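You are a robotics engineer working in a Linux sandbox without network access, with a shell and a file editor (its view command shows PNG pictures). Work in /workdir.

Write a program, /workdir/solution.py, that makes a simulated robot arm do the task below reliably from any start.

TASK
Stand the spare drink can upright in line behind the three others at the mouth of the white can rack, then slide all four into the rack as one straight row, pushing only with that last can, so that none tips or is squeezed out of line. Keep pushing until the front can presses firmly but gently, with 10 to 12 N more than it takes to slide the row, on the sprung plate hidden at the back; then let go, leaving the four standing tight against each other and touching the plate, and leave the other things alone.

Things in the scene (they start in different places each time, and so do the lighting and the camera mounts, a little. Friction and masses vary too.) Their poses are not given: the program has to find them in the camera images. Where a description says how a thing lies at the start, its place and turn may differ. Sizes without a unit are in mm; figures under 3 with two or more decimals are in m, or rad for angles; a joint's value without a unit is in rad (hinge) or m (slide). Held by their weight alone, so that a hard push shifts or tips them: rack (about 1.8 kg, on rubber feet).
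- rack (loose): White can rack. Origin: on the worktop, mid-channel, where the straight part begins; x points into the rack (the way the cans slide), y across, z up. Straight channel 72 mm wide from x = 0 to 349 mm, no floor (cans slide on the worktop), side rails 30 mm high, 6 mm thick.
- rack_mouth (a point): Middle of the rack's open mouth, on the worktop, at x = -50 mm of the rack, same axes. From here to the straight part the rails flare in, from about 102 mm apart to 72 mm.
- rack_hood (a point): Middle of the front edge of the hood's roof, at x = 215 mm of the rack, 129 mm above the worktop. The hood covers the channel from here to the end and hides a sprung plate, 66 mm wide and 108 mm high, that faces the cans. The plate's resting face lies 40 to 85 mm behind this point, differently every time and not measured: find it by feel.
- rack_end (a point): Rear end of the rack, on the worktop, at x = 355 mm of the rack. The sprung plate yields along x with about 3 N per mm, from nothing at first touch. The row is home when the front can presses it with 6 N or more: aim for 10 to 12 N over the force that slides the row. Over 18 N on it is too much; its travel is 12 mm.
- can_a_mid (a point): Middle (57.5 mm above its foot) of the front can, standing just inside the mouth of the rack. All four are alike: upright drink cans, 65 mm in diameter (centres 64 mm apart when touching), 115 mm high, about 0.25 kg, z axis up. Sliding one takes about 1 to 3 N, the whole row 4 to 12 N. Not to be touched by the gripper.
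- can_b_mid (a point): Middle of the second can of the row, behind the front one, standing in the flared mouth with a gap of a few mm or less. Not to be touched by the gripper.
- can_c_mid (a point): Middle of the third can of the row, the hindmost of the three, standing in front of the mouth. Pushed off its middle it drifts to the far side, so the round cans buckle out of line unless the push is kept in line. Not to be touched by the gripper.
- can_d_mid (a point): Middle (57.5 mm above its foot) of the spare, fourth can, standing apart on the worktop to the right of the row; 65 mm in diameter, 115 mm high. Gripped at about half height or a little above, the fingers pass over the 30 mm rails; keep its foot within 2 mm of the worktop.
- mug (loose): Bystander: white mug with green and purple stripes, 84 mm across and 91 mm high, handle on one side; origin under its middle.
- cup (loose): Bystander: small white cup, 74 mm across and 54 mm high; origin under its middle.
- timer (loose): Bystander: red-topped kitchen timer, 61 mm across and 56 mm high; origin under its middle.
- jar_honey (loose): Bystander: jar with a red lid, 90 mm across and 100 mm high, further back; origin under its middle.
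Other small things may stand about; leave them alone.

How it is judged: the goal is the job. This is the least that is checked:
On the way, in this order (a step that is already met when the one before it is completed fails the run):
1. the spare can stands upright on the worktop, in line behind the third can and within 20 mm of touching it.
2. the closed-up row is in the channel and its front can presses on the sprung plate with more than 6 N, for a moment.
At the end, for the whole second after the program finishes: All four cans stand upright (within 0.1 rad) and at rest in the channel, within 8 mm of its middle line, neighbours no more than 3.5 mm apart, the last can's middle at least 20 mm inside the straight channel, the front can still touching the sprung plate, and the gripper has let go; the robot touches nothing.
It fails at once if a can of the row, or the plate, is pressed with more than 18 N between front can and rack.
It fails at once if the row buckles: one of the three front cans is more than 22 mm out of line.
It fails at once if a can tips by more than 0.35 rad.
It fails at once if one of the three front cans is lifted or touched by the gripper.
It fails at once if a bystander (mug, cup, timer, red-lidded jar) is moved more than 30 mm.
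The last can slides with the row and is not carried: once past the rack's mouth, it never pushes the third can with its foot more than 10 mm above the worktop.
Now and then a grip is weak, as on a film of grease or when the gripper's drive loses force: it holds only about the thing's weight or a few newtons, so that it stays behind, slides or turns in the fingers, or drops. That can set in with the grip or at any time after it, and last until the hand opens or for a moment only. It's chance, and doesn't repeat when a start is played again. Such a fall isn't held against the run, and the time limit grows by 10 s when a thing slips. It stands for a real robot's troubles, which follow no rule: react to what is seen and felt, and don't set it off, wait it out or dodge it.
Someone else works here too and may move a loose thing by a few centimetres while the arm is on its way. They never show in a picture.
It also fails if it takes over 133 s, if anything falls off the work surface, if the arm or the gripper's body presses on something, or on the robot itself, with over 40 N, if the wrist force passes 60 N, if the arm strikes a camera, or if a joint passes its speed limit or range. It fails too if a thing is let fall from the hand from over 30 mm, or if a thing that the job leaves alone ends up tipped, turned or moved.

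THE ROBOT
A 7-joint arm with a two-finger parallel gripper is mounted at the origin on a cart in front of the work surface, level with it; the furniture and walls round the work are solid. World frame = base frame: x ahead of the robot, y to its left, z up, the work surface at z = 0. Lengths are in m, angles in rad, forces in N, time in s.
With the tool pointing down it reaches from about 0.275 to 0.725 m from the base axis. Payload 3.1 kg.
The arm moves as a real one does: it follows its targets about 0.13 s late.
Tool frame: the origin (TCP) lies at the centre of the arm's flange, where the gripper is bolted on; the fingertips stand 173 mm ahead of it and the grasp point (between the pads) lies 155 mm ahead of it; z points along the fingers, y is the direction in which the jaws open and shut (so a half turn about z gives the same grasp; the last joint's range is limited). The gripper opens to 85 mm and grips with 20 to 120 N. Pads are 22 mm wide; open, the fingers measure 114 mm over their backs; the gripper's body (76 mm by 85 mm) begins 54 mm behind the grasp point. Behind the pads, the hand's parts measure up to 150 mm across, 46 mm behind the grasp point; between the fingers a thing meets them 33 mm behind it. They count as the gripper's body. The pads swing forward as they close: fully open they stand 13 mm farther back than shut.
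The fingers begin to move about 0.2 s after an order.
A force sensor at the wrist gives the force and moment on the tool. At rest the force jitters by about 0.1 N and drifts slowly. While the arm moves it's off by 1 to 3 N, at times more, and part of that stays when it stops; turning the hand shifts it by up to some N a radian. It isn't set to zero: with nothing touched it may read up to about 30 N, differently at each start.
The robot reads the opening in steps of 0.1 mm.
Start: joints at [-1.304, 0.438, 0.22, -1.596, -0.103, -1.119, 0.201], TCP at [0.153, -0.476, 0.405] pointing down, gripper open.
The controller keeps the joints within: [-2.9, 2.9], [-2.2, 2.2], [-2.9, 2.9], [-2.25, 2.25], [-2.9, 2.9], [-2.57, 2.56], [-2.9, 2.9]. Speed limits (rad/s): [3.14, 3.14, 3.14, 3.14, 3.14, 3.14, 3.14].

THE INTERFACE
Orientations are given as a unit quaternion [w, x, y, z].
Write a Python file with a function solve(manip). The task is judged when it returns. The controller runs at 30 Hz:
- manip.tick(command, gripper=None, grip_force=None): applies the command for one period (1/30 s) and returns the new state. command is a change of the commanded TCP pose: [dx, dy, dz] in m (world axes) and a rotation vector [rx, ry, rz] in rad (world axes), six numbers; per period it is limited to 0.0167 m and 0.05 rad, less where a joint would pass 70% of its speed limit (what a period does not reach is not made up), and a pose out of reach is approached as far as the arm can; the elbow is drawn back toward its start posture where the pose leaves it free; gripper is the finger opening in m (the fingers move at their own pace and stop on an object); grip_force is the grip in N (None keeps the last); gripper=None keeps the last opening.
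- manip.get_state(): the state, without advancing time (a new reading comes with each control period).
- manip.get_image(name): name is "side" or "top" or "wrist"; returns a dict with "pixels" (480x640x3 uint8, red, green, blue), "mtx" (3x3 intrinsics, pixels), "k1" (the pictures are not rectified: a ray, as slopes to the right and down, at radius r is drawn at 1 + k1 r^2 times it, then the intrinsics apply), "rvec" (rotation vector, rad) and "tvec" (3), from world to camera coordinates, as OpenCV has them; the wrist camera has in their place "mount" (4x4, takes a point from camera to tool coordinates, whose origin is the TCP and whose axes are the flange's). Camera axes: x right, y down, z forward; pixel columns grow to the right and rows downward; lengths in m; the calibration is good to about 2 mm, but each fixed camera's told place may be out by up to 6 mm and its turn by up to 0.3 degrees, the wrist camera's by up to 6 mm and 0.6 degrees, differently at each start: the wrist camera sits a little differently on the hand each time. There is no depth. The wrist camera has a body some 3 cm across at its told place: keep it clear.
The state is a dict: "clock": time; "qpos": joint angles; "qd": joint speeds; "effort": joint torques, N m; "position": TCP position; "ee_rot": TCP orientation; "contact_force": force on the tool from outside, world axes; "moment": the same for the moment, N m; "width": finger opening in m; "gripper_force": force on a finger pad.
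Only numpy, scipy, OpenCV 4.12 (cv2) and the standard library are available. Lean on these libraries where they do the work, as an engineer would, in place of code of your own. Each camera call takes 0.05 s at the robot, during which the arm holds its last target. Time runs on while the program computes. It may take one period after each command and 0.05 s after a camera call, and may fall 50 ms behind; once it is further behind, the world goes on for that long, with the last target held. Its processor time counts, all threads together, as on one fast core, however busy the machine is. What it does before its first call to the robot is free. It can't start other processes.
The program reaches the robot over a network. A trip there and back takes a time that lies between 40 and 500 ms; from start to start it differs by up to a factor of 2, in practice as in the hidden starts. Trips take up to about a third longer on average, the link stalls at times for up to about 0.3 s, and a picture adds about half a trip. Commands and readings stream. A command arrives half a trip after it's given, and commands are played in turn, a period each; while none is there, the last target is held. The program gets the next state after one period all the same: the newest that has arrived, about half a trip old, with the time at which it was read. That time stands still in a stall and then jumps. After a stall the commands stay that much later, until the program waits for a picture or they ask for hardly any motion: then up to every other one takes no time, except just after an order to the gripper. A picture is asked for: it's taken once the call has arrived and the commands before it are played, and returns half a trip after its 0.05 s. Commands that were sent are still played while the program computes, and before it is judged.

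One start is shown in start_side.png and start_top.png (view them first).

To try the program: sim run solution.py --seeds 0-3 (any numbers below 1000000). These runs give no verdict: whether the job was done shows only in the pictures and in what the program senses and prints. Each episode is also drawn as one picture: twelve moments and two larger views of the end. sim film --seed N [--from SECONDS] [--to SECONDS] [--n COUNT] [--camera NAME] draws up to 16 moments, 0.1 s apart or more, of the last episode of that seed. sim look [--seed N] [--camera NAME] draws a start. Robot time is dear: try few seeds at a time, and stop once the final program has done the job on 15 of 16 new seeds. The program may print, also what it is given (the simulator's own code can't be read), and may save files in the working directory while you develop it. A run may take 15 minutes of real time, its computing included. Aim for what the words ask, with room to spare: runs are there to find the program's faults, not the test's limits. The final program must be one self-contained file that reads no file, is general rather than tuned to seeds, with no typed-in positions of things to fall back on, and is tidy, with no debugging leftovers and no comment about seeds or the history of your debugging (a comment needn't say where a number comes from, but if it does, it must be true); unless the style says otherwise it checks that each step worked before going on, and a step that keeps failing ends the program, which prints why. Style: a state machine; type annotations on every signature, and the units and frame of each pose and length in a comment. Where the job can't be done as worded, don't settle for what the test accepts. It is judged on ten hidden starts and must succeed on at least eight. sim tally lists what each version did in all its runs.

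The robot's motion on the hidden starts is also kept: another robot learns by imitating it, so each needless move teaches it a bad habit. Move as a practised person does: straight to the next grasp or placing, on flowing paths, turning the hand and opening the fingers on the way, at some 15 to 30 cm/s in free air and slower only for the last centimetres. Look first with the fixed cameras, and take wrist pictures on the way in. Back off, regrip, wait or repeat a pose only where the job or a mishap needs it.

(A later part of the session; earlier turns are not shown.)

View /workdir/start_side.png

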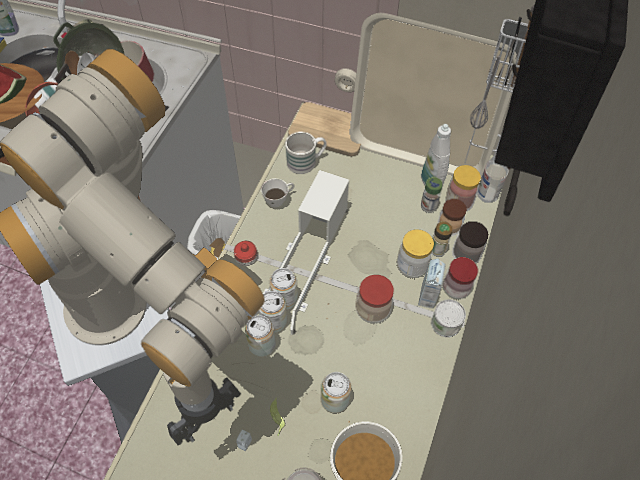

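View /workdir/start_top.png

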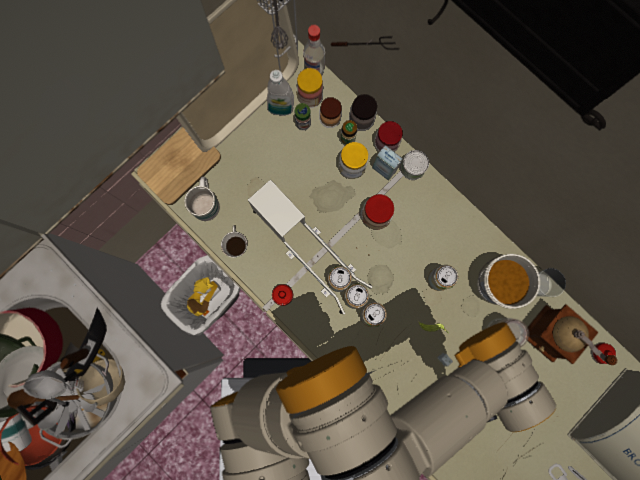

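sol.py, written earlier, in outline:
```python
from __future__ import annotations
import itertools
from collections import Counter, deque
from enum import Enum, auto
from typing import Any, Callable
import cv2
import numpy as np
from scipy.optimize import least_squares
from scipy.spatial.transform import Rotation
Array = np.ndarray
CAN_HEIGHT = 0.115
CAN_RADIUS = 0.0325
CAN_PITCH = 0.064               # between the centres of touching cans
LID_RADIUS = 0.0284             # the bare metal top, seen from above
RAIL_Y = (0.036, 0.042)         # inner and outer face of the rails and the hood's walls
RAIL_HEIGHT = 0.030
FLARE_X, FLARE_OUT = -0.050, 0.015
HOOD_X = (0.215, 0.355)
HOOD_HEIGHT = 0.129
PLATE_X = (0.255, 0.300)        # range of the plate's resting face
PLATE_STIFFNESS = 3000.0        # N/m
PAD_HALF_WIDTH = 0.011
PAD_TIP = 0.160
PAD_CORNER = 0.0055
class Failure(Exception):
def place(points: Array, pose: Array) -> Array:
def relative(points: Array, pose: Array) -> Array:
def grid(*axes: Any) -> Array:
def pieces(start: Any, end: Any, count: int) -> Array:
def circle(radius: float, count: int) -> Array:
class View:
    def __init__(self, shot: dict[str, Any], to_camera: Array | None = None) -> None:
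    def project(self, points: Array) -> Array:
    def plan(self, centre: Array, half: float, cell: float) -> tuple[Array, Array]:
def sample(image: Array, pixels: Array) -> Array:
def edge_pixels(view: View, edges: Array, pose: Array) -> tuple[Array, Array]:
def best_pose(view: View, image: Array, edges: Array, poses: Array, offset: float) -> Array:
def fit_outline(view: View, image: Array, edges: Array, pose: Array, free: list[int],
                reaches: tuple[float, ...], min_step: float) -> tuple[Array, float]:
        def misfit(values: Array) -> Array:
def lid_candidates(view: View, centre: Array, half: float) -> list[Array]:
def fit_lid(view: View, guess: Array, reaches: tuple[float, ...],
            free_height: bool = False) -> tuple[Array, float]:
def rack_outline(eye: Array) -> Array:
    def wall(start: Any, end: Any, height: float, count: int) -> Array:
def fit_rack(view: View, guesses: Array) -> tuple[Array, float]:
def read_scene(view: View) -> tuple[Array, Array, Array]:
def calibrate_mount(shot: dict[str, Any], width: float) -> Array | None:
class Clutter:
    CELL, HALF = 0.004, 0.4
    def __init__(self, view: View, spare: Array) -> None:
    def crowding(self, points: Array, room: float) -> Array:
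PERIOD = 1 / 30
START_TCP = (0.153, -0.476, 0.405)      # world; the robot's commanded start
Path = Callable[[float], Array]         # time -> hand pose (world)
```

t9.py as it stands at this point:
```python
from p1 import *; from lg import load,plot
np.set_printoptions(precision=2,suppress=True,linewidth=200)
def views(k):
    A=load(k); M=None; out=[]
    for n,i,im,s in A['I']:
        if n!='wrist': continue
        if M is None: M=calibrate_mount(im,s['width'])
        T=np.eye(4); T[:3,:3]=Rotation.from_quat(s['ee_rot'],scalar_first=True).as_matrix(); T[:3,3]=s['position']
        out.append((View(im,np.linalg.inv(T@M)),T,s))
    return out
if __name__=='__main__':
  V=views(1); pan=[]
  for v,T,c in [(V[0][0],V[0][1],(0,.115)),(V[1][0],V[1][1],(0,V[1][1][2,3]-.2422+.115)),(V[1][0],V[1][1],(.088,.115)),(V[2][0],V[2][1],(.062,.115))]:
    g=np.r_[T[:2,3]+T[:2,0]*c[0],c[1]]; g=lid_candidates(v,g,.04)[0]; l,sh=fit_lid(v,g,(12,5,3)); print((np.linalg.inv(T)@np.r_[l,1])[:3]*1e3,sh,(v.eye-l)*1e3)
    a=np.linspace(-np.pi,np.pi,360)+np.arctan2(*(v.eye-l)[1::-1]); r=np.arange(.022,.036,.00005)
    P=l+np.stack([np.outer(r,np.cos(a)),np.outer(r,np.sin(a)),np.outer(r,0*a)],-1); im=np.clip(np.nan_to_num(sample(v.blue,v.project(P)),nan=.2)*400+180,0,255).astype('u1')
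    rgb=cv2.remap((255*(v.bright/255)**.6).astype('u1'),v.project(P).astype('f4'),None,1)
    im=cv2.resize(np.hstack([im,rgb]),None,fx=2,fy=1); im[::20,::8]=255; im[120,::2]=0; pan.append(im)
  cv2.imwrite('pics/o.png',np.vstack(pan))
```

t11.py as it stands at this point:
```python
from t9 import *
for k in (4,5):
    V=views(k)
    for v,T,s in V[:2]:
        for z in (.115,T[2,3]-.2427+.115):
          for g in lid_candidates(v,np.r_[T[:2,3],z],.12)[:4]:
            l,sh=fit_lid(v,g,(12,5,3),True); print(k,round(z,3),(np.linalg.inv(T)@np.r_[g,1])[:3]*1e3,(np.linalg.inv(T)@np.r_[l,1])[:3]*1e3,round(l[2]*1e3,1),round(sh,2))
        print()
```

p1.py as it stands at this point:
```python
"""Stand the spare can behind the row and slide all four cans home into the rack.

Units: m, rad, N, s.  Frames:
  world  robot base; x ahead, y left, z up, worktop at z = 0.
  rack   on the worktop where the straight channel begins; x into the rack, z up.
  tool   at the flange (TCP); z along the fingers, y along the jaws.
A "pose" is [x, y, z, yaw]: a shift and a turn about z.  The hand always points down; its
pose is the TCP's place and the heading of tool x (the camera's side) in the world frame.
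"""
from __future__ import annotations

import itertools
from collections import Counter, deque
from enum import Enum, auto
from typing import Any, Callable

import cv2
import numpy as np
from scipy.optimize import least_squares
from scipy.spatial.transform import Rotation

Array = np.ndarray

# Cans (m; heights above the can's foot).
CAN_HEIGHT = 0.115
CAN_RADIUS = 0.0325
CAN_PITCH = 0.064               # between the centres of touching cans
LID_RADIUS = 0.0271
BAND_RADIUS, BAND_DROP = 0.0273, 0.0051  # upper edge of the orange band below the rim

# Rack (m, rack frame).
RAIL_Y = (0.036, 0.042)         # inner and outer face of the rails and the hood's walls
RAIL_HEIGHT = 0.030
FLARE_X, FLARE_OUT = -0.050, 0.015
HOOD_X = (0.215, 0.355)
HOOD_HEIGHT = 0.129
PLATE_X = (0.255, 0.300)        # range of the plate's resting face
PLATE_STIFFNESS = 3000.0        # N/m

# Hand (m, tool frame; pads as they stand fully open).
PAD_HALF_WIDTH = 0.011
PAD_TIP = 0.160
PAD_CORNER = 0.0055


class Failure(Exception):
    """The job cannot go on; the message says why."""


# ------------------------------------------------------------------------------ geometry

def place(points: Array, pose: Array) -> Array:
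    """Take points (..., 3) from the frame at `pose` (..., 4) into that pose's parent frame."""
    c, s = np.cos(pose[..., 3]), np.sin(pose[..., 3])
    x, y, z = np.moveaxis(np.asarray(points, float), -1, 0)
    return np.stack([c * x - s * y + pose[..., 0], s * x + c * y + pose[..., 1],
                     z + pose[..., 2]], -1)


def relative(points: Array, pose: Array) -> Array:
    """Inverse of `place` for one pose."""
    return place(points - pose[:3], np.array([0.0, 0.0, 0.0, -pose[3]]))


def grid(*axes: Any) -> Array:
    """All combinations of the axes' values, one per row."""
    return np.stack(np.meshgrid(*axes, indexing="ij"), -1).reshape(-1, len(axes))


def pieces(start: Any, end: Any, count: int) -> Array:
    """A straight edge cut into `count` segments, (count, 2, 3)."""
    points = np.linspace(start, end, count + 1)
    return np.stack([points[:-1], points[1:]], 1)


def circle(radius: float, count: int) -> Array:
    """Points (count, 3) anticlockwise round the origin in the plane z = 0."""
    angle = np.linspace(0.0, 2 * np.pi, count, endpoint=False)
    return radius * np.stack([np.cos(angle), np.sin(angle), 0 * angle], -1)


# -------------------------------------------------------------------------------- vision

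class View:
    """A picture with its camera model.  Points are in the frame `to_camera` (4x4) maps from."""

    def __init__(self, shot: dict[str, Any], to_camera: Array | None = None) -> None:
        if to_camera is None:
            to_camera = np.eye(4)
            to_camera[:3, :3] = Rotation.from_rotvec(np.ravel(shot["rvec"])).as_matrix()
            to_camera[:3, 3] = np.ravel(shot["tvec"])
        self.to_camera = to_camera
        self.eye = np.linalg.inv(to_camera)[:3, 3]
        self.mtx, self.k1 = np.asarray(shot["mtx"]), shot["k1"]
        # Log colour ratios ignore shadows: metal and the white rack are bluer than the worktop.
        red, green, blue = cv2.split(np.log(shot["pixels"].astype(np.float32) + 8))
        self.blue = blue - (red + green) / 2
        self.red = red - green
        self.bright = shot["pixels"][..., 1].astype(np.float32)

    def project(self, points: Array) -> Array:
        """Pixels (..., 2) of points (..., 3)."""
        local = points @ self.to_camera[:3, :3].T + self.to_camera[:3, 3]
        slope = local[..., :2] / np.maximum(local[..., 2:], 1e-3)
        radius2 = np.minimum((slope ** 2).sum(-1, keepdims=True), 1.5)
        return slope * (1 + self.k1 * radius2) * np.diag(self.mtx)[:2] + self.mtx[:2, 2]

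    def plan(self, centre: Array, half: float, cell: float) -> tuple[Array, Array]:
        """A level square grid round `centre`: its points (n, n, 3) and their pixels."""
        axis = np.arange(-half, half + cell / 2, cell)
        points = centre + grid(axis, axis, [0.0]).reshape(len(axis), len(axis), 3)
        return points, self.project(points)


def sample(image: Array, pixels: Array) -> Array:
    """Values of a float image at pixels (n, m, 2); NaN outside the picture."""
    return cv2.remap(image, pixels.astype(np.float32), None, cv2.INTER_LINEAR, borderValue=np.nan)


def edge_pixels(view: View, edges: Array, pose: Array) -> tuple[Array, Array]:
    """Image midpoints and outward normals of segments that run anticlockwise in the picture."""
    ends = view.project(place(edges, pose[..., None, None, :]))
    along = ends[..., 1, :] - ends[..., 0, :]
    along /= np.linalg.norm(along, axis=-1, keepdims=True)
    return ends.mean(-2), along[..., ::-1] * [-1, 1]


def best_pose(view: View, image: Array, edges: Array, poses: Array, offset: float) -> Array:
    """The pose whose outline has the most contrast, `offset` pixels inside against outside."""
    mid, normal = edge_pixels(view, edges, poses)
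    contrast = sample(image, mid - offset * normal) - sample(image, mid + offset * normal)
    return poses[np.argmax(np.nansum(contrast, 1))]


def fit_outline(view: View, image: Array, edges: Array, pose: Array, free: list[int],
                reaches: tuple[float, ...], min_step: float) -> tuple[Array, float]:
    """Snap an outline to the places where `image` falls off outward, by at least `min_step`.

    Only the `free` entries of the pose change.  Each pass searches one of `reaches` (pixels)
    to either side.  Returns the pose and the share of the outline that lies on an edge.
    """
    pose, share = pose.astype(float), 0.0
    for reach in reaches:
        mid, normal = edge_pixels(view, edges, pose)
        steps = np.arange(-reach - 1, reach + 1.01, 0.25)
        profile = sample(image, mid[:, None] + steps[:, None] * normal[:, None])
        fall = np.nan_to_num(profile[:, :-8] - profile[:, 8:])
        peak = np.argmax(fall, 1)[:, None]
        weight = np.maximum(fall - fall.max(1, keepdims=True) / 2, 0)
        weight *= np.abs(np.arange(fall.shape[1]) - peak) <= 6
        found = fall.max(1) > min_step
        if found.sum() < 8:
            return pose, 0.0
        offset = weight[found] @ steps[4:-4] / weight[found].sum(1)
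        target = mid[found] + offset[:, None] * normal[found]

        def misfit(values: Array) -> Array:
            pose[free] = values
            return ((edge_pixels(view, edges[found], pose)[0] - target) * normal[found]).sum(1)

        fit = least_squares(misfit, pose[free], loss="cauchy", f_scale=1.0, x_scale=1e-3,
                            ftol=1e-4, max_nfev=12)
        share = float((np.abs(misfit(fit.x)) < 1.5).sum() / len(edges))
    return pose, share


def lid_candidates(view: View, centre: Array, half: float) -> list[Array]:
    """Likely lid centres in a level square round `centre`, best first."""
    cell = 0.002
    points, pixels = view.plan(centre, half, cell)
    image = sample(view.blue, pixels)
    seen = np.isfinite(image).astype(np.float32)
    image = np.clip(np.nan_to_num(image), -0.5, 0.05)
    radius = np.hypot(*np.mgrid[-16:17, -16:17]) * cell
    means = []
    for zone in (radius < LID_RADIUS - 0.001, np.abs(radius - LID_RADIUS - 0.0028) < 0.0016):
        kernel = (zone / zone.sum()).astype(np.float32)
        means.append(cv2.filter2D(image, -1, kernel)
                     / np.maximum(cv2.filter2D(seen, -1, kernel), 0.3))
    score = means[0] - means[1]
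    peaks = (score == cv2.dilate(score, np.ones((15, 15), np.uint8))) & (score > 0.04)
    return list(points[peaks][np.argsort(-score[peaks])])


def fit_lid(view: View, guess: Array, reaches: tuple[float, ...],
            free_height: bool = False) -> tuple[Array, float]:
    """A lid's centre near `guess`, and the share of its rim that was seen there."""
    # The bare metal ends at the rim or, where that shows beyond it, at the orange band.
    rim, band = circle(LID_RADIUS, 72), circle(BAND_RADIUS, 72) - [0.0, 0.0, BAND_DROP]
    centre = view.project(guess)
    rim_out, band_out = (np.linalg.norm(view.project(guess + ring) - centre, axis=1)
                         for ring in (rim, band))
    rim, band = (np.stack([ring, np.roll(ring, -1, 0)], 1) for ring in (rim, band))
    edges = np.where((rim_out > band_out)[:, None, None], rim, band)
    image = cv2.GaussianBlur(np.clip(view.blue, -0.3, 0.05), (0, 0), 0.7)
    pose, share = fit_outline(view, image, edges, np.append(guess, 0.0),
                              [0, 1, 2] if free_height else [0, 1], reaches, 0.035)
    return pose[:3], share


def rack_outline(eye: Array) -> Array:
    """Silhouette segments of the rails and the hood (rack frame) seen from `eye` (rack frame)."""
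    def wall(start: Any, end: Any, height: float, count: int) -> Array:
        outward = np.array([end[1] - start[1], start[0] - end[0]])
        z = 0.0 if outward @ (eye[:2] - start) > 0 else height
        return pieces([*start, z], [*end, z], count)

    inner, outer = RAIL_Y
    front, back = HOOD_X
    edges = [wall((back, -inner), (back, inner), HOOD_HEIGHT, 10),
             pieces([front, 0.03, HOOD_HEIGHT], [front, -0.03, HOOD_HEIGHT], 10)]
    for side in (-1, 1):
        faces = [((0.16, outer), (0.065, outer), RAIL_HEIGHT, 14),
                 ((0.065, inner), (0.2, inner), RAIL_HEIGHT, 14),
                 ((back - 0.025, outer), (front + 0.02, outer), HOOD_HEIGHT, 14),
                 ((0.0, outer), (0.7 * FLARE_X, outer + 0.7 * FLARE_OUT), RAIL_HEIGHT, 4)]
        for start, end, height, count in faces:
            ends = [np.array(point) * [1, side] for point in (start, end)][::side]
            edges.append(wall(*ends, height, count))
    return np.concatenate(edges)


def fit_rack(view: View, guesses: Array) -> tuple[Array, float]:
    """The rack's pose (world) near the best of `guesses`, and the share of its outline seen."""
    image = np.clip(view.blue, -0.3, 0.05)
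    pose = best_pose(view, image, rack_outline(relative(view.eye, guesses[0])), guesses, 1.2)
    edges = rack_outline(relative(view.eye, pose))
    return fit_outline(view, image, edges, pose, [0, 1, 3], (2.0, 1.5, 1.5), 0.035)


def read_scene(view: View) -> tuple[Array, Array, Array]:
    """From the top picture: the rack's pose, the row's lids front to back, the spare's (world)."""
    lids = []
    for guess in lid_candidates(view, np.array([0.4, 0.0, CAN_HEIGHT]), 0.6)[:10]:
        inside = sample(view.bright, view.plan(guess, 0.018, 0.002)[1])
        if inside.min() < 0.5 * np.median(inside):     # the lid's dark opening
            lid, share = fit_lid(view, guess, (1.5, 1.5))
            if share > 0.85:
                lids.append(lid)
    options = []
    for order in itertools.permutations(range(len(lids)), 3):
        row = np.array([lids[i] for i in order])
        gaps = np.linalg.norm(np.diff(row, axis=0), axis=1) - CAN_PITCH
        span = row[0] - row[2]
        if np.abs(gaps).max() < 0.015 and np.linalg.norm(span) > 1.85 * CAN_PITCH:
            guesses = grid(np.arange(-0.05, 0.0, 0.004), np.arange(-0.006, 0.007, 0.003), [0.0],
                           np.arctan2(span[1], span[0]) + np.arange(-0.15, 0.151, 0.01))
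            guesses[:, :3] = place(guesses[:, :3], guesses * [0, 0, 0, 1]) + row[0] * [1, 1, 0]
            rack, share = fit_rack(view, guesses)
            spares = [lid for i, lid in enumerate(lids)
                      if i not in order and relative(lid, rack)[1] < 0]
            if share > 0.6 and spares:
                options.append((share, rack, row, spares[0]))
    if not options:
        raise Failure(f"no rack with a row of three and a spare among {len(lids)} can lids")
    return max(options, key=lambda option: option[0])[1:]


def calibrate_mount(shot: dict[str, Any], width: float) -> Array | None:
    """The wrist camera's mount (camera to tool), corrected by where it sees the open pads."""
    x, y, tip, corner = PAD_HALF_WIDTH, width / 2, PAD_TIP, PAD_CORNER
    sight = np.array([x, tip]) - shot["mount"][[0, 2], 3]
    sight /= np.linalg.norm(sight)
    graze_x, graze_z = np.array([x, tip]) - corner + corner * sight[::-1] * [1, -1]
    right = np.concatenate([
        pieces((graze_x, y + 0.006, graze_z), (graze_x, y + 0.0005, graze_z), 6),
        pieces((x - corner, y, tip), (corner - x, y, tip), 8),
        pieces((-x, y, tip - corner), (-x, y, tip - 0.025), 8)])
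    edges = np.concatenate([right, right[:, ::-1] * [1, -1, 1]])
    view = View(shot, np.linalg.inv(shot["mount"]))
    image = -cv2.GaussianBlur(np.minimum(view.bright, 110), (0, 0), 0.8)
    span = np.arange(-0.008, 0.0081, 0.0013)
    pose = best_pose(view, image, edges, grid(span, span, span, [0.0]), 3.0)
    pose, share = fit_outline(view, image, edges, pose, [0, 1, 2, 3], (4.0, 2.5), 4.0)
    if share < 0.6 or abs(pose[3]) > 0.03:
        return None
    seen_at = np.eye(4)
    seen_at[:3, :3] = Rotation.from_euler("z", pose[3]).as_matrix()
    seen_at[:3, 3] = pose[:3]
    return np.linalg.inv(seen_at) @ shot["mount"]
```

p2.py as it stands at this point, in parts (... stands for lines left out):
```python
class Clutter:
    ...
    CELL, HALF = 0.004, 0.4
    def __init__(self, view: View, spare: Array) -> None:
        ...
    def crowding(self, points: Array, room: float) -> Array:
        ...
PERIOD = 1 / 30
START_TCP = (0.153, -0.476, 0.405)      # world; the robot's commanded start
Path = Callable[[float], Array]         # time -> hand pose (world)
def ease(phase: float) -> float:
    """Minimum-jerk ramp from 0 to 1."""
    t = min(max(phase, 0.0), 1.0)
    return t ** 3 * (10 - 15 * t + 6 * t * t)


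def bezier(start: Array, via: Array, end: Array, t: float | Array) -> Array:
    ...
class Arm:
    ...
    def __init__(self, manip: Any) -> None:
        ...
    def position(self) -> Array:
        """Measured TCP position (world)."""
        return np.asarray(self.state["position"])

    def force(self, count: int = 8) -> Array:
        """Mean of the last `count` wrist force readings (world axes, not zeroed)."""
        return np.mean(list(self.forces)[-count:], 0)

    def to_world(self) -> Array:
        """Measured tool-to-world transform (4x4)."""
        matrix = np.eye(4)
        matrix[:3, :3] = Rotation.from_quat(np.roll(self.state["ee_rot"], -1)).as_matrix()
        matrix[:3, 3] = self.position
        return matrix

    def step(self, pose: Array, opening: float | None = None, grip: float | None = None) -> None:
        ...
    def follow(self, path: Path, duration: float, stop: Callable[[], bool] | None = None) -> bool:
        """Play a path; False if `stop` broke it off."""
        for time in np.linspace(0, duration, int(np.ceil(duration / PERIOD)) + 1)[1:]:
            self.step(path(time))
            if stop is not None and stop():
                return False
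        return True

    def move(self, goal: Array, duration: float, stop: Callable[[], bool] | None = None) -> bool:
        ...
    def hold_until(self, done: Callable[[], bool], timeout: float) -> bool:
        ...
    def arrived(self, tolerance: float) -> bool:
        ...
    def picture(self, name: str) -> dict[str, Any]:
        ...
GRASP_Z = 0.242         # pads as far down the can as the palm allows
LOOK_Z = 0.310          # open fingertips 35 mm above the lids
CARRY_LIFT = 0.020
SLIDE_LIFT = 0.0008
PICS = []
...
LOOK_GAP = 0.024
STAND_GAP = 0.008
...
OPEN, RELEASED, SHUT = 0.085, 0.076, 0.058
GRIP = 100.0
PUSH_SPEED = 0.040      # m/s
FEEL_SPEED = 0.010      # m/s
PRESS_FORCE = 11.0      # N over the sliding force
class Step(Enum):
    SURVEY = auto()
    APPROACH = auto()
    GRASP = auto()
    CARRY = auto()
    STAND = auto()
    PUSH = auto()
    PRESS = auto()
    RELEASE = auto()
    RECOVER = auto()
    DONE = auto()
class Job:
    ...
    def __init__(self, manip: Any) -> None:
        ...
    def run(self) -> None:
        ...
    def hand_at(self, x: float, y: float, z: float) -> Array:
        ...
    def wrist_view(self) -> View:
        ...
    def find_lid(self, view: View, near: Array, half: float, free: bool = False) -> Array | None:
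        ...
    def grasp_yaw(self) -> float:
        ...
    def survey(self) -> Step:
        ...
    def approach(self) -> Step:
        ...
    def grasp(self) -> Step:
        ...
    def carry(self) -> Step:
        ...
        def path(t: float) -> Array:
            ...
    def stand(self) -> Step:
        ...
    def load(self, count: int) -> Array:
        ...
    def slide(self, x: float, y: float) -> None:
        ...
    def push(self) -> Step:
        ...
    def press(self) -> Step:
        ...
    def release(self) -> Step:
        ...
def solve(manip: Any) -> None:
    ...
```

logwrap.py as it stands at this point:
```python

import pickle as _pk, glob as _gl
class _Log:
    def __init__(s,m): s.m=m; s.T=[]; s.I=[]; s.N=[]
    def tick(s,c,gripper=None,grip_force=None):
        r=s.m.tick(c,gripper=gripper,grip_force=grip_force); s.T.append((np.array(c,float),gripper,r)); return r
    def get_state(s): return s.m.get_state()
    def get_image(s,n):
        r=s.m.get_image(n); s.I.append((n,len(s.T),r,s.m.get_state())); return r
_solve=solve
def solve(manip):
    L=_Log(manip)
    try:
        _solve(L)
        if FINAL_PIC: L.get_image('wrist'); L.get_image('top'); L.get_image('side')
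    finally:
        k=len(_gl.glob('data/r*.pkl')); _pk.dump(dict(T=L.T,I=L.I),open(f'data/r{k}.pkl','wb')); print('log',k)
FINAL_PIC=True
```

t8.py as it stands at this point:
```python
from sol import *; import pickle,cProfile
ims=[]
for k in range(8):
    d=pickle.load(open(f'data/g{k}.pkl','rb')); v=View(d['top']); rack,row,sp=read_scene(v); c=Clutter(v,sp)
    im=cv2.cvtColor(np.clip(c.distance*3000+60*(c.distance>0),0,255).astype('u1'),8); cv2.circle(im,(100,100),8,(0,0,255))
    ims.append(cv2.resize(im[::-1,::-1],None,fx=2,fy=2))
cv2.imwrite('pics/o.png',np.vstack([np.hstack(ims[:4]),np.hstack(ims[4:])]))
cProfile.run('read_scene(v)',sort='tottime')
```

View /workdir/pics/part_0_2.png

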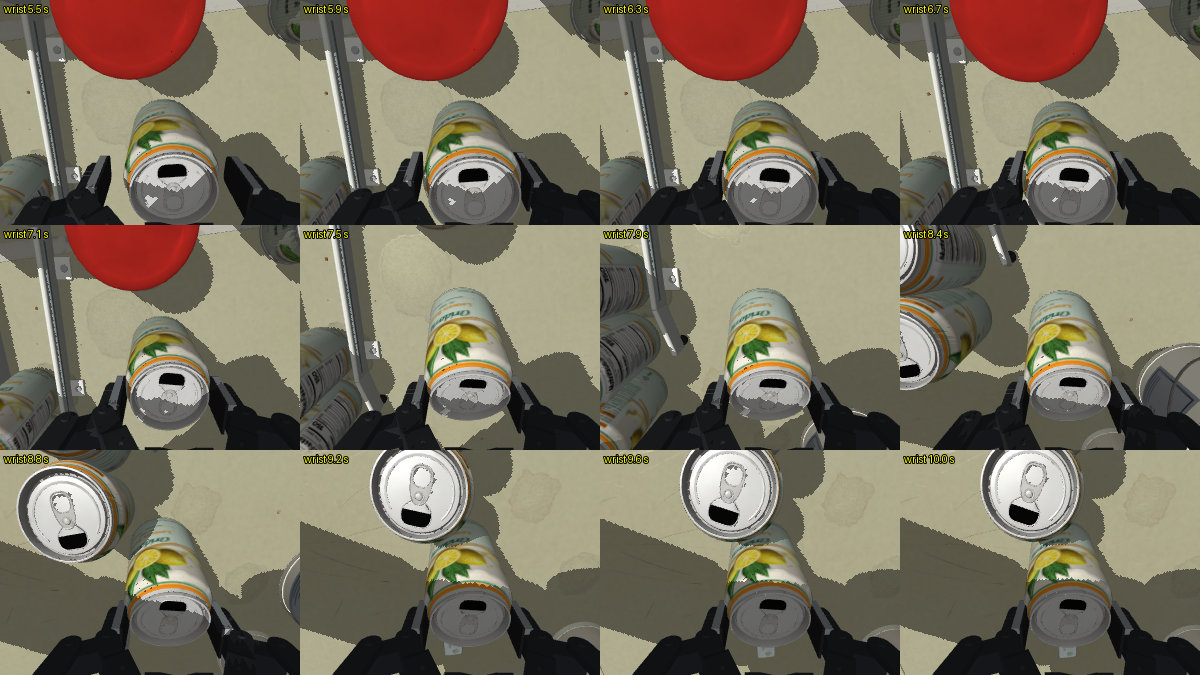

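```bash
cd /workdir; python3 - <<'E'
s=open('p1.py').read()
a=s.index("def lid_candidates"); b=s.index("def fit_lid")
s=s[:a]+'''def lid_candidates(view: View, centre: Array, half: float, cell: float) -> list[Array]:
    """Likely lid centres in a level square round `centre`, best first: discs of bare metal."""
    points, pixels = view.plan(centre, half, cell)
    image = sample(view.blue, pixels)
    seen = np.isfinite(image).astype(np.float32)
    image = np.clip(np.nan_to_num(image), -0.5, 0.05)
    size = round(CAN_RADIUS / cell)
    radius = np.hypot(*np.mgrid[-size:size + 1, -size:size + 1]) * cell
    means = []
    for zone in (radius < LID_RADIUS - 0.001, np.abs(radius - LID_RADIUS - 0.003) < 0.002):
        kernel = (zone / zone.sum()).astype(np.float32)
        cover = cv2.filter2D(seen, -1, kernel)
        means.append(cv2.filter2D(image, -1, kernel) / np.where(cover > 0.4, cover, np.nan))
    score = np.nan_to_num(means[0] - means[1])
    peaks = (score == cv2.dilate(score, np.ones((size, size), np.uint8))) & (score > 0.03)
    return list(points[peaks][np.argsort(-score[peaks])])


'''+s[b:]
s=s.replace('''def rack_outline(''','''def find_lid(view: View, near: Array, within: float, free_height: bool = False) -> Array | None:
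    """The lid in a wrist picture that is closest to `near`, and at most `within` from it."""
    guesses = lid_candidates(view, near, within + CAN_RADIUS, 0.002)[:6]
    for guess in sorted(guesses, key=lambda point: np.linalg.norm(point - near)):
        if np.linalg.norm(guess - near) < within:
            lid, share = fit_lid(view, guess, (14.0, 6.0), free_height)
            lid, share = fit_lid(view, lid, (3.0,), free_height)
            if share > 0.33:
                return lid
    return None


def rack_outline(''')
s=s.replace("np.array([0.4, 0.0, CAN_HEIGHT]), 0.6)[:10]","np.array([0.4, 0.0, CAN_HEIGHT]), 0.62, 0.003)[:10]")
s=s.replace("grid(np.arange(-0.05, 0.0, 0.004), np.arange(-0.006, 0.007, 0.003), [0.0],","grid(np.arange(-0.05, -0.009, 0.005), [-0.003, 0.0, 0.003], [0.0],")
s=s.replace("np.arange(-0.15, 0.151, 0.01))","np.arange(-0.18, 0.181, 0.012))")
s=s.replace('''            spares = [lid for i, lid in enumerate(lids)
                      if i not in order and relative(lid, rack)[1] < 0]
            if share > 0.6 and spares:
                options.append((share, rack, row, spares[0]))
''','''            others = [lid for i, lid in enumerate(lids) if i not in order]
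            if share > 0.6 and others:
                spare = min(others, key=lambda lid: np.linalg.norm(lid - row[2]))
                options.append((share, rack, row, spare))
''')
s=s.replace("radius2 = np.minimum((slope ** 2).sum(-1, keepdims=True), 1.5)","radius2 = np.minimum(slope[..., :1] ** 2 + slope[..., 1:] ** 2, 1.5)")
s=s.replace("LID_RADIUS = 0.0271","LID_RADIUS = 0.0273").replace("0.0273, 0.0051","0.0275, 0.0051")
s=s.replace("Array = np.ndarray\n","cv2.setNumThreads(1)\n\nArray = np.ndarray\n")
open('p1.py','w').write(s)
E
cat > p2.py <<'E'


class Clutter:
    """Distance (m) to the nearest thing on the worktop other than the spare can, world frame."""

    CELL, HALF = 0.004, 0.45

    def __init__(self, view: View, row: Array, spare: Array) -> None:
        level = CAN_HEIGHT / 2
        points, pixels = view.plan(np.array([*spare[:2], level]), self.HALF, self.CELL)
        self.corner = points[0, 0, :2]
        colour = np.nan_to_num(np.stack([sample(view.blue, pixels), sample(view.red, pixels)], -1))
        near = np.linalg.norm(points[..., :2] - spare[:2], axis=-1) < 0.16
        taken = np.linalg.norm(colour - np.median(colour[near], 0), axis=-1) > 0.09
        taken = cv2.morphologyEx(taken.astype(np.uint8), cv2.MORPH_CLOSE, np.ones((3, 3), np.uint8))
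        rim = spare + circle(CAN_RADIUS + 0.005, 24)
        rays = np.concatenate([rim, rim * [1, 1, 0]]) - view.eye
        silhouette = view.eye + rays * (level - view.eye[2]) / rays[:, 2:]
        cv2.fillConvexPoly(taken, cv2.convexHull(np.rint(self.cells(silhouette)).astype(np.int32)), 0)
        # Seams and crumbs are no obstacles; the row is one whatever its colours.
        taken = cv2.morphologyEx(taken, cv2.MORPH_OPEN,
                                 cv2.getStructuringElement(cv2.MORPH_ELLIPSE, (7, 7)))
        for lid in row:
            taken[np.linalg.norm(points[..., :2] - lid[:2], axis=-1) < CAN_RADIUS] = 1
        self.distance = cv2.distanceTransform(1 - taken, cv2.DIST_L2, 5) * self.CELL

    def cells(self, points: Array) -> Array:
        """Map column and row of world points."""
        return ((points[..., :2] - self.corner) / self.CELL)[..., ::-1]

    def crowding(self, points: Array, room: float) -> Array:
        """By how much each of the world points (n, m, 2+) lacks `room` round it."""
        return np.nan_to_num(np.maximum(room - sample(self.distance, self.cells(points)), 0))


# -------------------------------------------------------------------------------- motion

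PERIOD = 1 / 30                         # s
START_TCP = (0.153, -0.476, 0.405)      # m, world: where the arm is commanded at the start

Path = Callable[[float], Array]         # time -> hand pose (world)
Check = Callable[[], bool]


def never() -> bool:
    """The check that never holds."""
    return False


def ease(phase: float) -> float:
    """Minimum-jerk ramp from 0 to 1."""
    t = min(max(phase, 0.0), 1.0)
    return t ** 3 * (10 - 15 * t + 6 * t * t)


def bezier(start: Array, via: Array, end: Array, t: float | Array) -> Array:
    """Point of the quadratic Bezier curve at t in 0..1."""
    return (1 - t) ** 2 * start + 2 * t * (1 - t) * via + t ** 2 * end


class Arm:
    """The robot, with its commanded hand pose (world) and its latest, delayed, reading."""

    def __init__(self, manip: Any) -> None:
        self.manip = manip
        self.state: dict[str, Any] = manip.get_state()
        x_axis = self.to_world()[:2, 0]
        self.home = np.array([*START_TCP, np.arctan2(x_axis[1], x_axis[0])])
        self.target = self.home.copy()
        self.forces: deque[Array] = deque([self.state["contact_force"]], maxlen=8)

    @property
    def position(self) -> Array:
        """Measured TCP position (world)."""
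        return np.asarray(self.state["position"])

    def force(self, count: int) -> Array:
        """Mean of the last `count` wrist force readings (world axes, not zeroed)."""
        return np.mean(list(self.forces)[-count:], 0)

    def to_world(self) -> Array:
        """Measured tool-to-world transform (4x4)."""
        matrix = np.eye(4)
        matrix[:3, :3] = Rotation.from_quat(np.roll(self.state["ee_rot"], -1)).as_matrix()
        matrix[:3, 3] = self.position
        return matrix

    def step(self, pose: Array, opening: float | None = None, grip: float | None = None) -> None:
        """Command a hand pose (world) for one period."""
        delta = pose - self.target
        self.state = self.manip.tick([*delta[:3], 0.0, 0.0, delta[3]],
                                     gripper=opening, grip_force=grip)
        self.target = pose.copy()
        self.forces.append(self.state["contact_force"])

    def follow(self, path: Path, duration: float, stop: Check = never) -> bool:
        """Play a path; False if `stop` broke it off."""
        for time in np.linspace(0, duration, int(np.ceil(duration / PERIOD)) + 1)[1:]:
            self.step(path(time))
            if stop():
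                return False
        return True

    def move(self, goal: Array, duration: float, stop: Check = never) -> bool:
        """Go smoothly along a straight line to a hand pose (world); False if broken off."""
        start = self.target
        return self.follow(lambda t: start + (goal - start) * ease(t / duration), duration, stop)

    def move_to_height(self, z: float, stop: Check = never) -> bool:
        """Go straight up or down to a TCP height (world); False if broken off."""
        goal = np.array([*self.target[:2], z, self.target[3]])
        return self.move(goal, 0.4 + abs(z - self.target[2]) / 0.16, stop)

    def hold(self, timeout: float, until: Check = never) -> bool:
        """Keep the pose for `timeout`, or `until` a check holds; says whether it did."""
        for _ in range(round(timeout / PERIOD)):
            if until():
                return True
            self.step(self.target)
        return until()

    def picture(self, name: str) -> dict[str, Any]:
        """A picture; the reading is then as new as the picture."""
        shot = self.manip.get_image(name)
        self.state = self.manip.get_state()
        self.forces.append(self.state["contact_force"])
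        return shot


# ----------------------------------------------------------------------------------- job

# Heights (m, world).
GRASP_Z = 0.242         # TCP: pads as far down the can as the palm allows
LOOK_Z = 0.310          # TCP: open fingertips 35 mm above the lids
CARRY_LIFT = 0.044      # foot: a can that slips falls clear of the pads and is not dragged over
SLIDE_LIFT = (0.0008, 0.0018)   # foot: just skimming the worktop while it pushes

# Gap between the spare and the third can (m).
LOOK_GAP = 0.024        # leaves room for the fixed camera's error
STAND_GAP = 0.008

# Finger openings (m), grip (N), and where the row bears on the held can (m along tool z).
RELEASED, SHUT = 0.078, 0.058   # SHUT is barely under a can, so a slipping one isn't squirted out
GRIP = 100.0
BEARING_Z = 0.2

# Pushing.  Readings come late, so the command may only lead the measured place by so much.
PUSH_SPEED, FEEL_SPEED = 0.040, 0.010   # m/s
PUSH_LEAD = 0.020       # m: pads that slip off the spare stop short of the third can
PRESS_FORCE = 11.0      # N over the sliding force
PRESS_STIFFNESS = 2000.0    # N/m: a little above that of the plate and the arm in series
LONGEST_DELAY = 0.9     # s from a command to the reading that shows it
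JAM_FORCE = 32.0        # N
ROW_WEIGHT = 7.5        # N, the three front cans
TOUCH_X = tuple(x - 3.5 * CAN_PITCH for x in PLATE_X)   # m, rack: the spare's x at first touch

MAX_TRIES = 5
TIME_LIMIT = 120.0      # s


class Step(Enum):
    SURVEY = auto()     # find the rack and the cans from above
    APPROACH = auto()   # go over the spare and find it again with the wrist camera
    GRASP = auto()
    CARRY = auto()      # bring it behind the row
    STAND = auto()      # line it up with the third can and set it on the worktop
    PUSH = auto()       # slide the row to just short of where the plate may be
    PRESS = auto()      # feel for the plate and press it
    RELEASE = auto()    # ease off, let go and withdraw
    INSPECT = auto()    # check the row's end
    REGRIP = auto()     # after a slip: let the spare go and find it again
    DONE = auto()


class Job:
    """The state machine: each step's method does the step, checks it and names the next."""

    rack: Array         # pose, world
    third: Array        # the third can's lid as first seen, rack frame
    spare: Array        # the spare's lid as last seen or expected, world
    clutter: Clutter
    stand_z: float      # TCP height (world) at which the held can stands on the worktop
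    grip_width: float   # finger opening on the well-held can
    tare: Array         # wrist force (world axes) with the can hanging free

    def __init__(self, manip: Any) -> None:
        self.arm = Arm(manip)
        self.mount: Array | None = None     # wrist camera to tool, once calibrated
        self.in_row = False                 # whether the spare has been stood behind the row
        self.sliding: list[tuple[float, float, float]] = []     # x (rack), thrust, support
        self.row_force = 0.0                # what it takes to slide the three front cans
        self.pressed = 0.0                  # force on the plate at the end of the press

    def run(self) -> None:
        """Run the steps until the job is done or one keeps failing."""
        step, tries = Step.SURVEY, Counter()
        while step is not Step.DONE:
            tries[step] += 1
            if tries[step] > MAX_TRIES:
                raise Failure(f"step {step.name} did not lead on in {MAX_TRIES} tries")
            if self.arm.state["clock"] > TIME_LIMIT:
                raise Failure(f"out of time before step {step.name}")
            step = getattr(self, step.name.lower())()

    def retry(self, step: Step, why: str) -> Step:
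        """Report a mishap and name the step that deals with it."""
        print(f"{self.arm.state['clock']:.1f} s: {why}; going on with {step.name}")
        return step

    # ---- sensing

    def wrist_view(self) -> View:
        """A wrist picture in the world frame, taken with the arm at rest."""
        arm = self.arm
        arm.hold(0.1)
        shot = arm.picture("wrist")
        if np.linalg.norm(arm.position - arm.target[:3]) > 0.004:    # held back by a limit
            arm.target = np.append(arm.position, arm.target[3])
        if self.mount is None and arm.state["width"] > 0.083:
            self.mount = calibrate_mount(shot, arm.state["width"])
        mount = shot["mount"] if self.mount is None else self.mount
        return View(shot, np.linalg.inv(arm.to_world() @ mount))

    def slipping(self) -> bool:
        """Whether the grip has lost its force or the can has moved between the pads."""
        state = self.arm.state
        return state["gripper_force"] < 0.7 * GRIP or abs(state["width"] - self.grip_width) > 0.0008

    def empty(self) -> bool:
        """Whether the fingers have shut on nothing."""
        return self.arm.state["width"] < SHUT + 0.001 and self.arm.state["gripper_force"] < 2.0

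    def load(self, count: int) -> tuple[float, float]:
        """Thrust of the held can along the rack, and the upward force on it (mean readings)."""
        force = self.arm.force(count) - self.tare
        return float(-force[:2] @ [np.cos(self.rack[3]), np.sin(self.rack[3])]), float(force[2])

    def plate_force(self) -> float:
        """Thrust beyond what it took to slide the row a little earlier.

        The held can bears on the third by friction too, and the row's drag follows that load.
        """
        here = relative(self.arm.position, self.rack)[0]
        clear = [row for row in self.sliding if row[0] < here - 0.008][-30:]
        if not clear:
            raise Failure("the force that slides the row was never felt")
        _, drag, borne = np.median(clear, 0)
        friction = np.clip(drag / max(ROW_WEIGHT + borne, 2.0), 0.3, 1.2)
        self.row_force = float(drag - friction * borne)
        thrust, support = self.load(3)
        return float(thrust - self.row_force - friction * support)

    # ---- moves shared by steps

    def hand_at(self, x: float, y: float, z: float) -> Array:
        """Hand pose (world) with the TCP at a point of the rack frame, jaws across the rack."""
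        return np.append(place(np.array([x, y, z]), self.rack), self.rack[3])

    def grasp_yaw(self, preferred: float) -> float:
        """The heading (world) nearest `preferred` that leaves the open fingers room."""
        if self.in_row:
            return float(self.rack[3])
        turns = np.linspace(-1.2, 1.2, 25)
        poses = grid([self.spare[0]], [self.spare[1]], [0.0], preferred + turns)
        fingers = place(grid([0.0], [-0.052, 0.052], [0.0]), poses[:, None])
        cost = self.clutter.crowding(fingers, 0.028).sum(1) + 0.012 * np.abs(turns)
        return float(poses[np.argmin(cost), 3])

    def touch_down(self, expected_z: float, lead: float, lowest_z: float) -> bool:
        """Lower the TCP to `expected_z`, then on by `lead` at a time, until the can stands."""
        arm = self.arm
        for _ in range(round(15 / PERIOD)):
            if arm.force(2)[2] - self.tare[2] > 3.0:
                return True
            if arm.position[2] < lowest_z or self.empty():
                break
            pose = arm.target.copy()
            pose[2] = max(pose[2] - 0.004 * PERIOD, min(expected_z, arm.position[2] - lead))
            arm.step(pose)
        return False

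    def slide(self, x: float, y: float) -> None:
        """One period of pushing to x, y (rack), at the height that loads the third can least."""
        arm = self.arm
        thrust, support = self.load(3)
        lift = arm.target[2] - self.stand_z
        if lift < SLIDE_LIFT[0] - 1e-6:
            lift = min(lift + 0.006 * PERIOD, SLIDE_LIFT[0])
        elif thrust > 1.5:
            at_top = arm.position[2] - self.stand_z > SLIDE_LIFT[1] - 0.0003
            rate = 0.00012 * np.clip(support, -2.0, 0.0 if at_top else 6.0)
            lift = np.clip(lift + rate * PERIOD, SLIDE_LIFT[0], SLIDE_LIFT[1] + 0.001)
            self.sliding.append((relative(arm.position, self.rack)[0], thrust, support))
        arm.step(self.hand_at(x, y, self.stand_z + lift))

    def let_go(self) -> None:
        """Open the fingers just wide enough to clear the can."""
        arm = self.arm
        arm.step(arm.target, RELEASED)
        if not arm.hold(3.0, lambda: arm.state["width"] > RELEASED - 0.006):
            raise Failure("the fingers do not open")

    # ---- steps

    def survey(self) -> Step:
        arm = self.arm
        if not np.allclose(arm.target, arm.home):       # out of the top camera's way again
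            arm.move_to_height(max(arm.target[2], LOOK_Z + 0.03))
            arm.move(arm.home, 2.5)
        view = View(arm.picture("top"))
        try:
            self.rack, row, self.spare = read_scene(view)
        except Failure as failure:
            return self.retry(Step.SURVEY, str(failure))
        self.third = relative(row[2], self.rack)
        self.clutter = Clutter(view, row, self.spare)
        return Step.APPROACH

    def approach(self) -> Step:
        arm = self.arm
        start = arm.target
        goal = np.array([*self.spare[:2], LOOK_Z, self.grasp_yaw(self.rack[3])])
        via = start + (goal - start) * [0.6, 0.6, 0.0, 0.6]
        duration = max(np.linalg.norm((goal - start)[:3]) / 0.17, abs(goal[3] - start[3]) / 0.85, 0.4)
        arm.follow(lambda t: bezier(start, via, goal, ease(t / duration)), duration)
        lid = find_lid(self.wrist_view(), self.spare, 0.04 if self.in_row else 0.075)
        if lid is None:
            if self.in_row:
                raise Failure("the spare no longer stands at the end of the row")
            return self.retry(Step.SURVEY, "no upright can under the hand")
        self.spare = lid
        return Step.GRASP

    def grasp(self) -> Step:
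        arm = self.arm
        start = arm.target
        goal = np.array([*self.spare[:2], GRASP_Z, self.grasp_yaw(start[3])])
        # The fingers are centred on the can by the time they come down to its lid.
        late = max(np.linalg.norm((goal - start)[:2]) / 0.1, abs(goal[3] - start[3]) / 0.8)
        down = 0.4 + abs(goal[2] - start[2]) / 0.14

        def path(t: float) -> Array:
            across = ease(t / (late + 0.35))
            return start + (goal - start) * [across, across, ease((t - late) / down), across]

        arm.follow(path, late + down)
        arm.step(goal, SHUT, GRIP)
        arm.hold(2.5, lambda: arm.state["width"] < CAN_PITCH)
        arm.hold(0.13)
        self.grip_width, self.stand_z = arm.state["width"], arm.position[2]
        if self.slipping() or not SHUT + 0.002 < self.grip_width < CAN_PITCH:
            return self.retry(Step.REGRIP, "the grip did not take")
        return Step.PUSH if self.in_row else Step.CARRY

    def carry(self) -> Step:
        arm = self.arm
        start = arm.target
        goal = self.hand_at(self.third[0] - CAN_PITCH - LOOK_GAP, self.third[1],
                            self.stand_z + CARRY_LIFT)
        # The shortest even curve on which the can and both fingers keep clear of everything.
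        swing = np.arange(-0.16, 0.161, 0.02)
        vias = (start + goal) / 2 + grid(swing, swing, [0.0], [0.0])
        curves = bezier(start, vias[:, None], goal, np.linspace(0, 1, 25)[:, None])
        strides = np.linalg.norm(np.diff(curves[..., :2], axis=1), axis=-1)
        crowding = self.clutter.crowding(curves, CAN_RADIUS + 0.022)
        for y in (-0.042, 0.042):
            crowding += self.clutter.crowding(place(np.array([0.0, y, 0.0]), curves), 0.03)
        best = np.argmin(strides.sum(1) + 5 * strides.std(1) + 6 * (crowding.max(1) + crowding.mean(1)))
        duration = max(strides[best].sum() / 0.13, abs(goal[3] - start[3]) / 0.8, 1.0)
        rise, late = 0.65, 0.35

        def path(t: float) -> Array:
            pose = bezier(start, vias[best], goal, ease((t - late) / duration))
            pose[2] = start[2] + (goal[2] - start[2]) * ease(t / rise)
            return pose

        if not arm.follow(path, late + duration, self.slipping):
            return self.retry(Step.REGRIP, "the grip gave way in the carry")
        return Step.STAND

    def stand(self) -> Step:
        arm = self.arm
        view = self.wrist_view()
        self.tare = arm.force(1)
        expected = arm.position - [0.0, 0.0, self.stand_z - CAN_HEIGHT]
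        held = find_lid(view, expected, 0.015, free_height=True)
        if self.slipping() or held is None or (np.abs(held - expected) > [0.005, 0.005, 0.002]).any():
            return self.retry(Step.REGRIP, "the can has shifted in the hand")
        # The third can, seen by both cameras, takes the fixed one's error out of the rack's pose.
        third = find_lid(view, place(self.third, self.rack), 0.018)
        if third is None:
            self.put_down()
            return self.retry(Step.SURVEY, "the row is not where it was")
        self.rack[:2] += (third - place(self.third, self.rack))[:2]
        goal = self.hand_at(self.third[0] - CAN_PITCH - STAND_GAP, self.third[1], self.stand_z + 0.0015)
        if not (arm.move(goal, 0.95, self.slipping)
                and self.touch_down(self.stand_z - 0.0001, 0.0003, self.stand_z - 0.003)):
            return self.retry(Step.REGRIP, "the can was not felt to stand")
        self.stand_z, self.in_row = arm.position[2], True
        return Step.PUSH

    def push(self) -> Step:
        arm = self.arm
        start_x, start_y, _ = relative(arm.target[:3], self.rack)
        end_x = TOUCH_X[0] - 0.010
        merge = max(FLARE_X - start_x, 0.015)   # from behind the third can onto the middle line
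        x, speed = start_x, 0.0
        for tick in range(round(30 / PERIOD)):
            if x >= end_x:
                return Step.PRESS
            room = relative(arm.position, self.rack)[0] + PUSH_LEAD - x
            wanted = min(PUSH_SPEED * ease(tick * PERIOD / 0.7), FEEL_SPEED + 3.0 * (end_x - x))
            speed += 0.5 * (min(wanted, 8.0 * (room + 0.004)) - speed)
            x += max(speed, 0.0) * PERIOD
            self.slide(x, start_y * (1 - ease((x - start_x) / merge)))
            if self.slipping():
                return self.retry(Step.REGRIP, "the grip gave way in the push")
            if self.load(3)[0] > JAM_FORCE:
                break
        raise Failure("the row is jammed")

    def press(self) -> Step:
        arm = self.arm
        x, y, _ = relative(arm.target[:3], self.rack)
        clocks, sent = [], []
        for _ in range(round(30 / PERIOD)):
            if self.slipping():
                return self.retry(Step.REGRIP, "the grip gave way in the press")
            self.pressed = self.plate_force()
            if self.pressed > PRESS_FORCE - 0.5:
                return Step.RELEASE
            here = relative(arm.position, self.rack)[0]
            if here > TOUCH_X[1] + 0.025:
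                raise Failure("no plate was felt")
            # Go no further beyond what the reading shows than the missing force calls for.
            clocks.append(arm.state["clock"])
            sent.append(x)
            shown = max(here, np.interp(clocks[-1] - LONGEST_DELAY, clocks, sent, left=here))
            limit = shown + (PRESS_FORCE + 0.5 - self.pressed) / PRESS_STIFFNESS
            advance = np.clip(0.3 * (limit - x), 0.0, FEEL_SPEED * PERIOD)
            x += advance
            y -= np.clip(y, -0.2 * advance, 0.2 * advance)
            self.slide(x, y)
        raise Failure(f"the press stayed at {self.pressed:.1f} N")

    def release(self) -> Step:
        arm = self.arm
        # Ease off until friction alone holds the row against the plate, so nothing springs back.
        bearing = relative((arm.to_world() @ [0.0, 0.0, BEARING_Z, 1.0])[:3], self.rack)
        give = max(self.pressed - self.row_force, 0.0) / PLATE_STIFFNESS + 0.0004
        start = arm.target
        goal = self.hand_at(bearing[0] - give, relative(start[:3], self.rack)[1], self.stand_z + 0.0004)

        def path(t: float) -> Array:
            back = ease(t / 0.8)
            return start + (goal - start) * [back, back, ease((t - 0.6) / 0.5), 0.0]

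        arm.hold(0.2)
        if not arm.follow(path, 1.1, self.slipping):
            return self.retry(Step.REGRIP, "the grip gave way under the plate's force")
        self.let_go()
        arm.move_to_height(LOOK_Z)
        return Step.INSPECT

    def inspect(self) -> Step:
        view = self.wrist_view()
        below = np.array([*self.arm.position[:2], CAN_HEIGHT])
        last = find_lid(view, below, 0.03)
        third = find_lid(view, place(relative(below, self.rack) + [CAN_PITCH, 0, 0], self.rack), 0.03)
        if last is None or third is None:
            raise Failure("the last two cans are not seen upright in the rack")
        gap = np.linalg.norm(third - last) - CAN_PITCH
        if gap > 0.0025:
            self.spare = last
            return self.retry(Step.GRASP, f"the last can stands {gap * 1e3:.1f} mm off the third")
        print(f"Done: plate pressed with {self.pressed:.1f} N over the {self.row_force:.1f} N "
              f"that slide the row; last gap {gap * 1e3:.1f} mm.")
        return Step.DONE

    def put_down(self) -> None:
        """Let go of the can where the hand is, having lowered it as far as it is seen to hang."""
        arm = self.arm
        if arm.target[2] > self.stand_z + 0.004 and not self.empty():
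            view = self.wrist_view()
            self.tare = arm.force(1)
            foot = 0.0
            for drop in (0.0, 0.010, 0.020):
                near = arm.position - [0.0, 0.0, self.stand_z - CAN_HEIGHT + drop]
                lid = find_lid(view, near, 0.025, free_height=True)
                if lid is not None:
                    foot = lid[2] - CAN_HEIGHT
                    break
            else:       # not seen: it hangs no lower than the pads' hold on it allows
                foot = arm.position[2] - self.stand_z - 0.028
            floor = max(arm.position[2] - foot, self.stand_z)
            if foot > 0.003 and not self.empty() and arm.move_to_height(floor + 0.003, self.empty):
                self.touch_down(floor + 0.002, 0.0007, max(floor - 0.003, self.stand_z - 0.001))
        self.let_go()

    def regrip(self) -> Step:
        arm = self.arm
        self.spare = np.array([*arm.position[:2], CAN_HEIGHT])      # where the slip was felt
        if self.in_row:     # forces felt while the pads slid say nothing about the row
            here = relative(arm.position, self.rack)[0]
            self.sliding = [row for row in self.sliding if row[0] < here - 0.02]
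        self.put_down()
        view = self.wrist_view()
        lid = find_lid(view, np.array([*arm.position[:2], CAN_HEIGHT]), 0.02)
        if lid is not None and abs(relative(lid, arm.target)[1]) < 0.005:   # still between the pads
            self.spare = lid
            return Step.GRASP
        arm.move_to_height(LOOK_Z)
        return Step.APPROACH


def solve(manip: Any) -> None:
    """Do the job, or print why it had to stop."""
    try:
        Job(manip).run()
    except Failure as failure:
        print(f"Stopped: {failure}.")
E
cat > hooks.py <<'E'

np.set_printoptions(precision=1,suppress=True)
_EV=[]
def _wrap(n):
    f=getattr(Job,n)
    def g(self):
        t=self.arm.state['clock']; r=f(self); x=''
        if n=='survey' and r is Step.APPROACH: self._sp=self.spare.copy(); self._r0=self.rack.copy(); x=f'rack {self.rack*[1e3,1e3,0,57.3]} c {self.third[:2]*1e3} d {relative(self.spare,self.rack)[:2]*1e3} r {np.hypot(*self.spare[:2]):.3f}'
        if n=='approach': x=f'off {(self.spare-self._sp)[:2]*1e3} yaw {self.arm.target[3]-self.rack[3]:.2f} cal {self.mount is not None} err {(self.arm.position-self.arm.target[:3])*1e3}'
        if n=='grasp': x=f'w {self.grip_width*1e3:.1f} z {self.stand_z*1e3:.2f}'
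        if n=='stand': x=f'off {(self.rack-self._r0)[:2]*1e3} z {self.stand_z*1e3:.2f}'
        if n=='push' and self.sliding: a=np.array(self.sliding); i=a[:,1].argmax(); x=f'max {a[i,1]:.1f} at {a[i,0]*1e3:.0f} sup {a[i,2]:.1f} med {np.median(a[:,1:],0)}'
        if n=='press': x=f'x {relative(self.arm.position,self.rack)*1e3} row {self.row_force:.1f} load {np.array(self.load(3))}'
        _EV.append((n,t,self.arm.state['clock'],self.rack.copy() if hasattr(self,'rack') else None,getattr(self,'tare',None),getattr(self,'stand_z',None)))
        if x or n=='regrip': print(f'{t:5.1f} {n} {x}')
        return r
    setattr(Job,n,g)
for _s in Step:
    if _s is not Step.DONE: _wrap(_s.name.lower())
E
sed -i 's/dict(T=L.T,I=L.I)/dict(T=L.T,I=L.I,E=_EV)/; s/if FINAL_PIC: .*/if FINAL_PIC: L.get_image("top")/' logwrap.py
cat > mk.sh <<'E'
cat p1.py p2.py > solution.py; cat solution.py hooks.py $1 logwrap.py > dev.py
E
sh mk.sh; sed -i 's/from sol import/from solution import/; s/Clutter(v,sp)/Clutter(v,row,sp); print(relative(row,rack)[:,:2].ravel().round(4))/; s/^cProfile.*/import time;t=time.time();read_scene(v);print(time.time()-t)/' t8.py; python3 t8.py
cat > t11.py <<'E'
from t9 import *
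for k in (4,5,6):
    V=views(k)
    for j,(v,T,s) in enumerate(V[:2]):
        for dx,z,f in ([(0,.115,True)] if j==0 else [(0,T[2,3]-.2427+.115,True),(.088,.115,False)]):
            l=find_lid(v,np.r_[T[:2,3]+dx*T[:2,0],z],.03,f); print(k,j,None if l is None else ((np.linalg.inv(T)@np.r_[l,1])[:3]*1e3,round((l[2]-z)*1e3,1),fit_lid(v,l,(3,),f)[1]))
E
python3 t11.py
```

```text
[ 0.0302  0.0024 -0.038   0.0026 -0.1045 -0.0023]
[ 0.0295  0.0002 -0.0368 -0.0023 -0.1042  0.0014]
[ 0.0281  0.0023 -0.0395  0.0018 -0.1055  0.0013]
[ 0.0281  0.0007 -0.037  -0.0015 -0.1049  0.0012]
[ 0.0308  0.0006 -0.0356  0.0009 -0.1031  0.0018]
[ 0.0296  0.0012 -0.0373  0.0034 -0.1034  0.0035]
[ 0.03    0.0016 -0.0375 -0.0009 -0.1058  0.0034]
[ 0.0294  0.0027 -0.0373  0.0005 -0.1048  0.0002]
0.3548259735107422
4 0 (array([ -3.5 ,   7.8 , 194.71]), np.float64(0.4), 0.9861111111111112)
4 1 (array([  0.32,  -0.08, 127.7 ]), np.float64(0.0), 0.5972222222222222)
4 1 (array([ 82.98,   7.77, 147.66]), np.float64(0.0), 0.75)
5 0 (array([  4.29,  12.99, 193.86]), np.float64(1.3), 0.9861111111111112)
5 1 (array([ 21.7 ,  -2.15, 133.  ]), np.float64(-5.3), 0.3472222222222222)
5 1 None
6 0 (array([ -0.61,  -3.79, 194.55]), np.float64(0.4), 0.9861111111111112)
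6 1 (array([  0.06,  -0.18, 126.95]), np.float64(0.7), 0.5277777777777778)
6 1 (array([ 84.15,  -1.83, 148.03]), np.float64(0.0), 0.6805555555555556)
```

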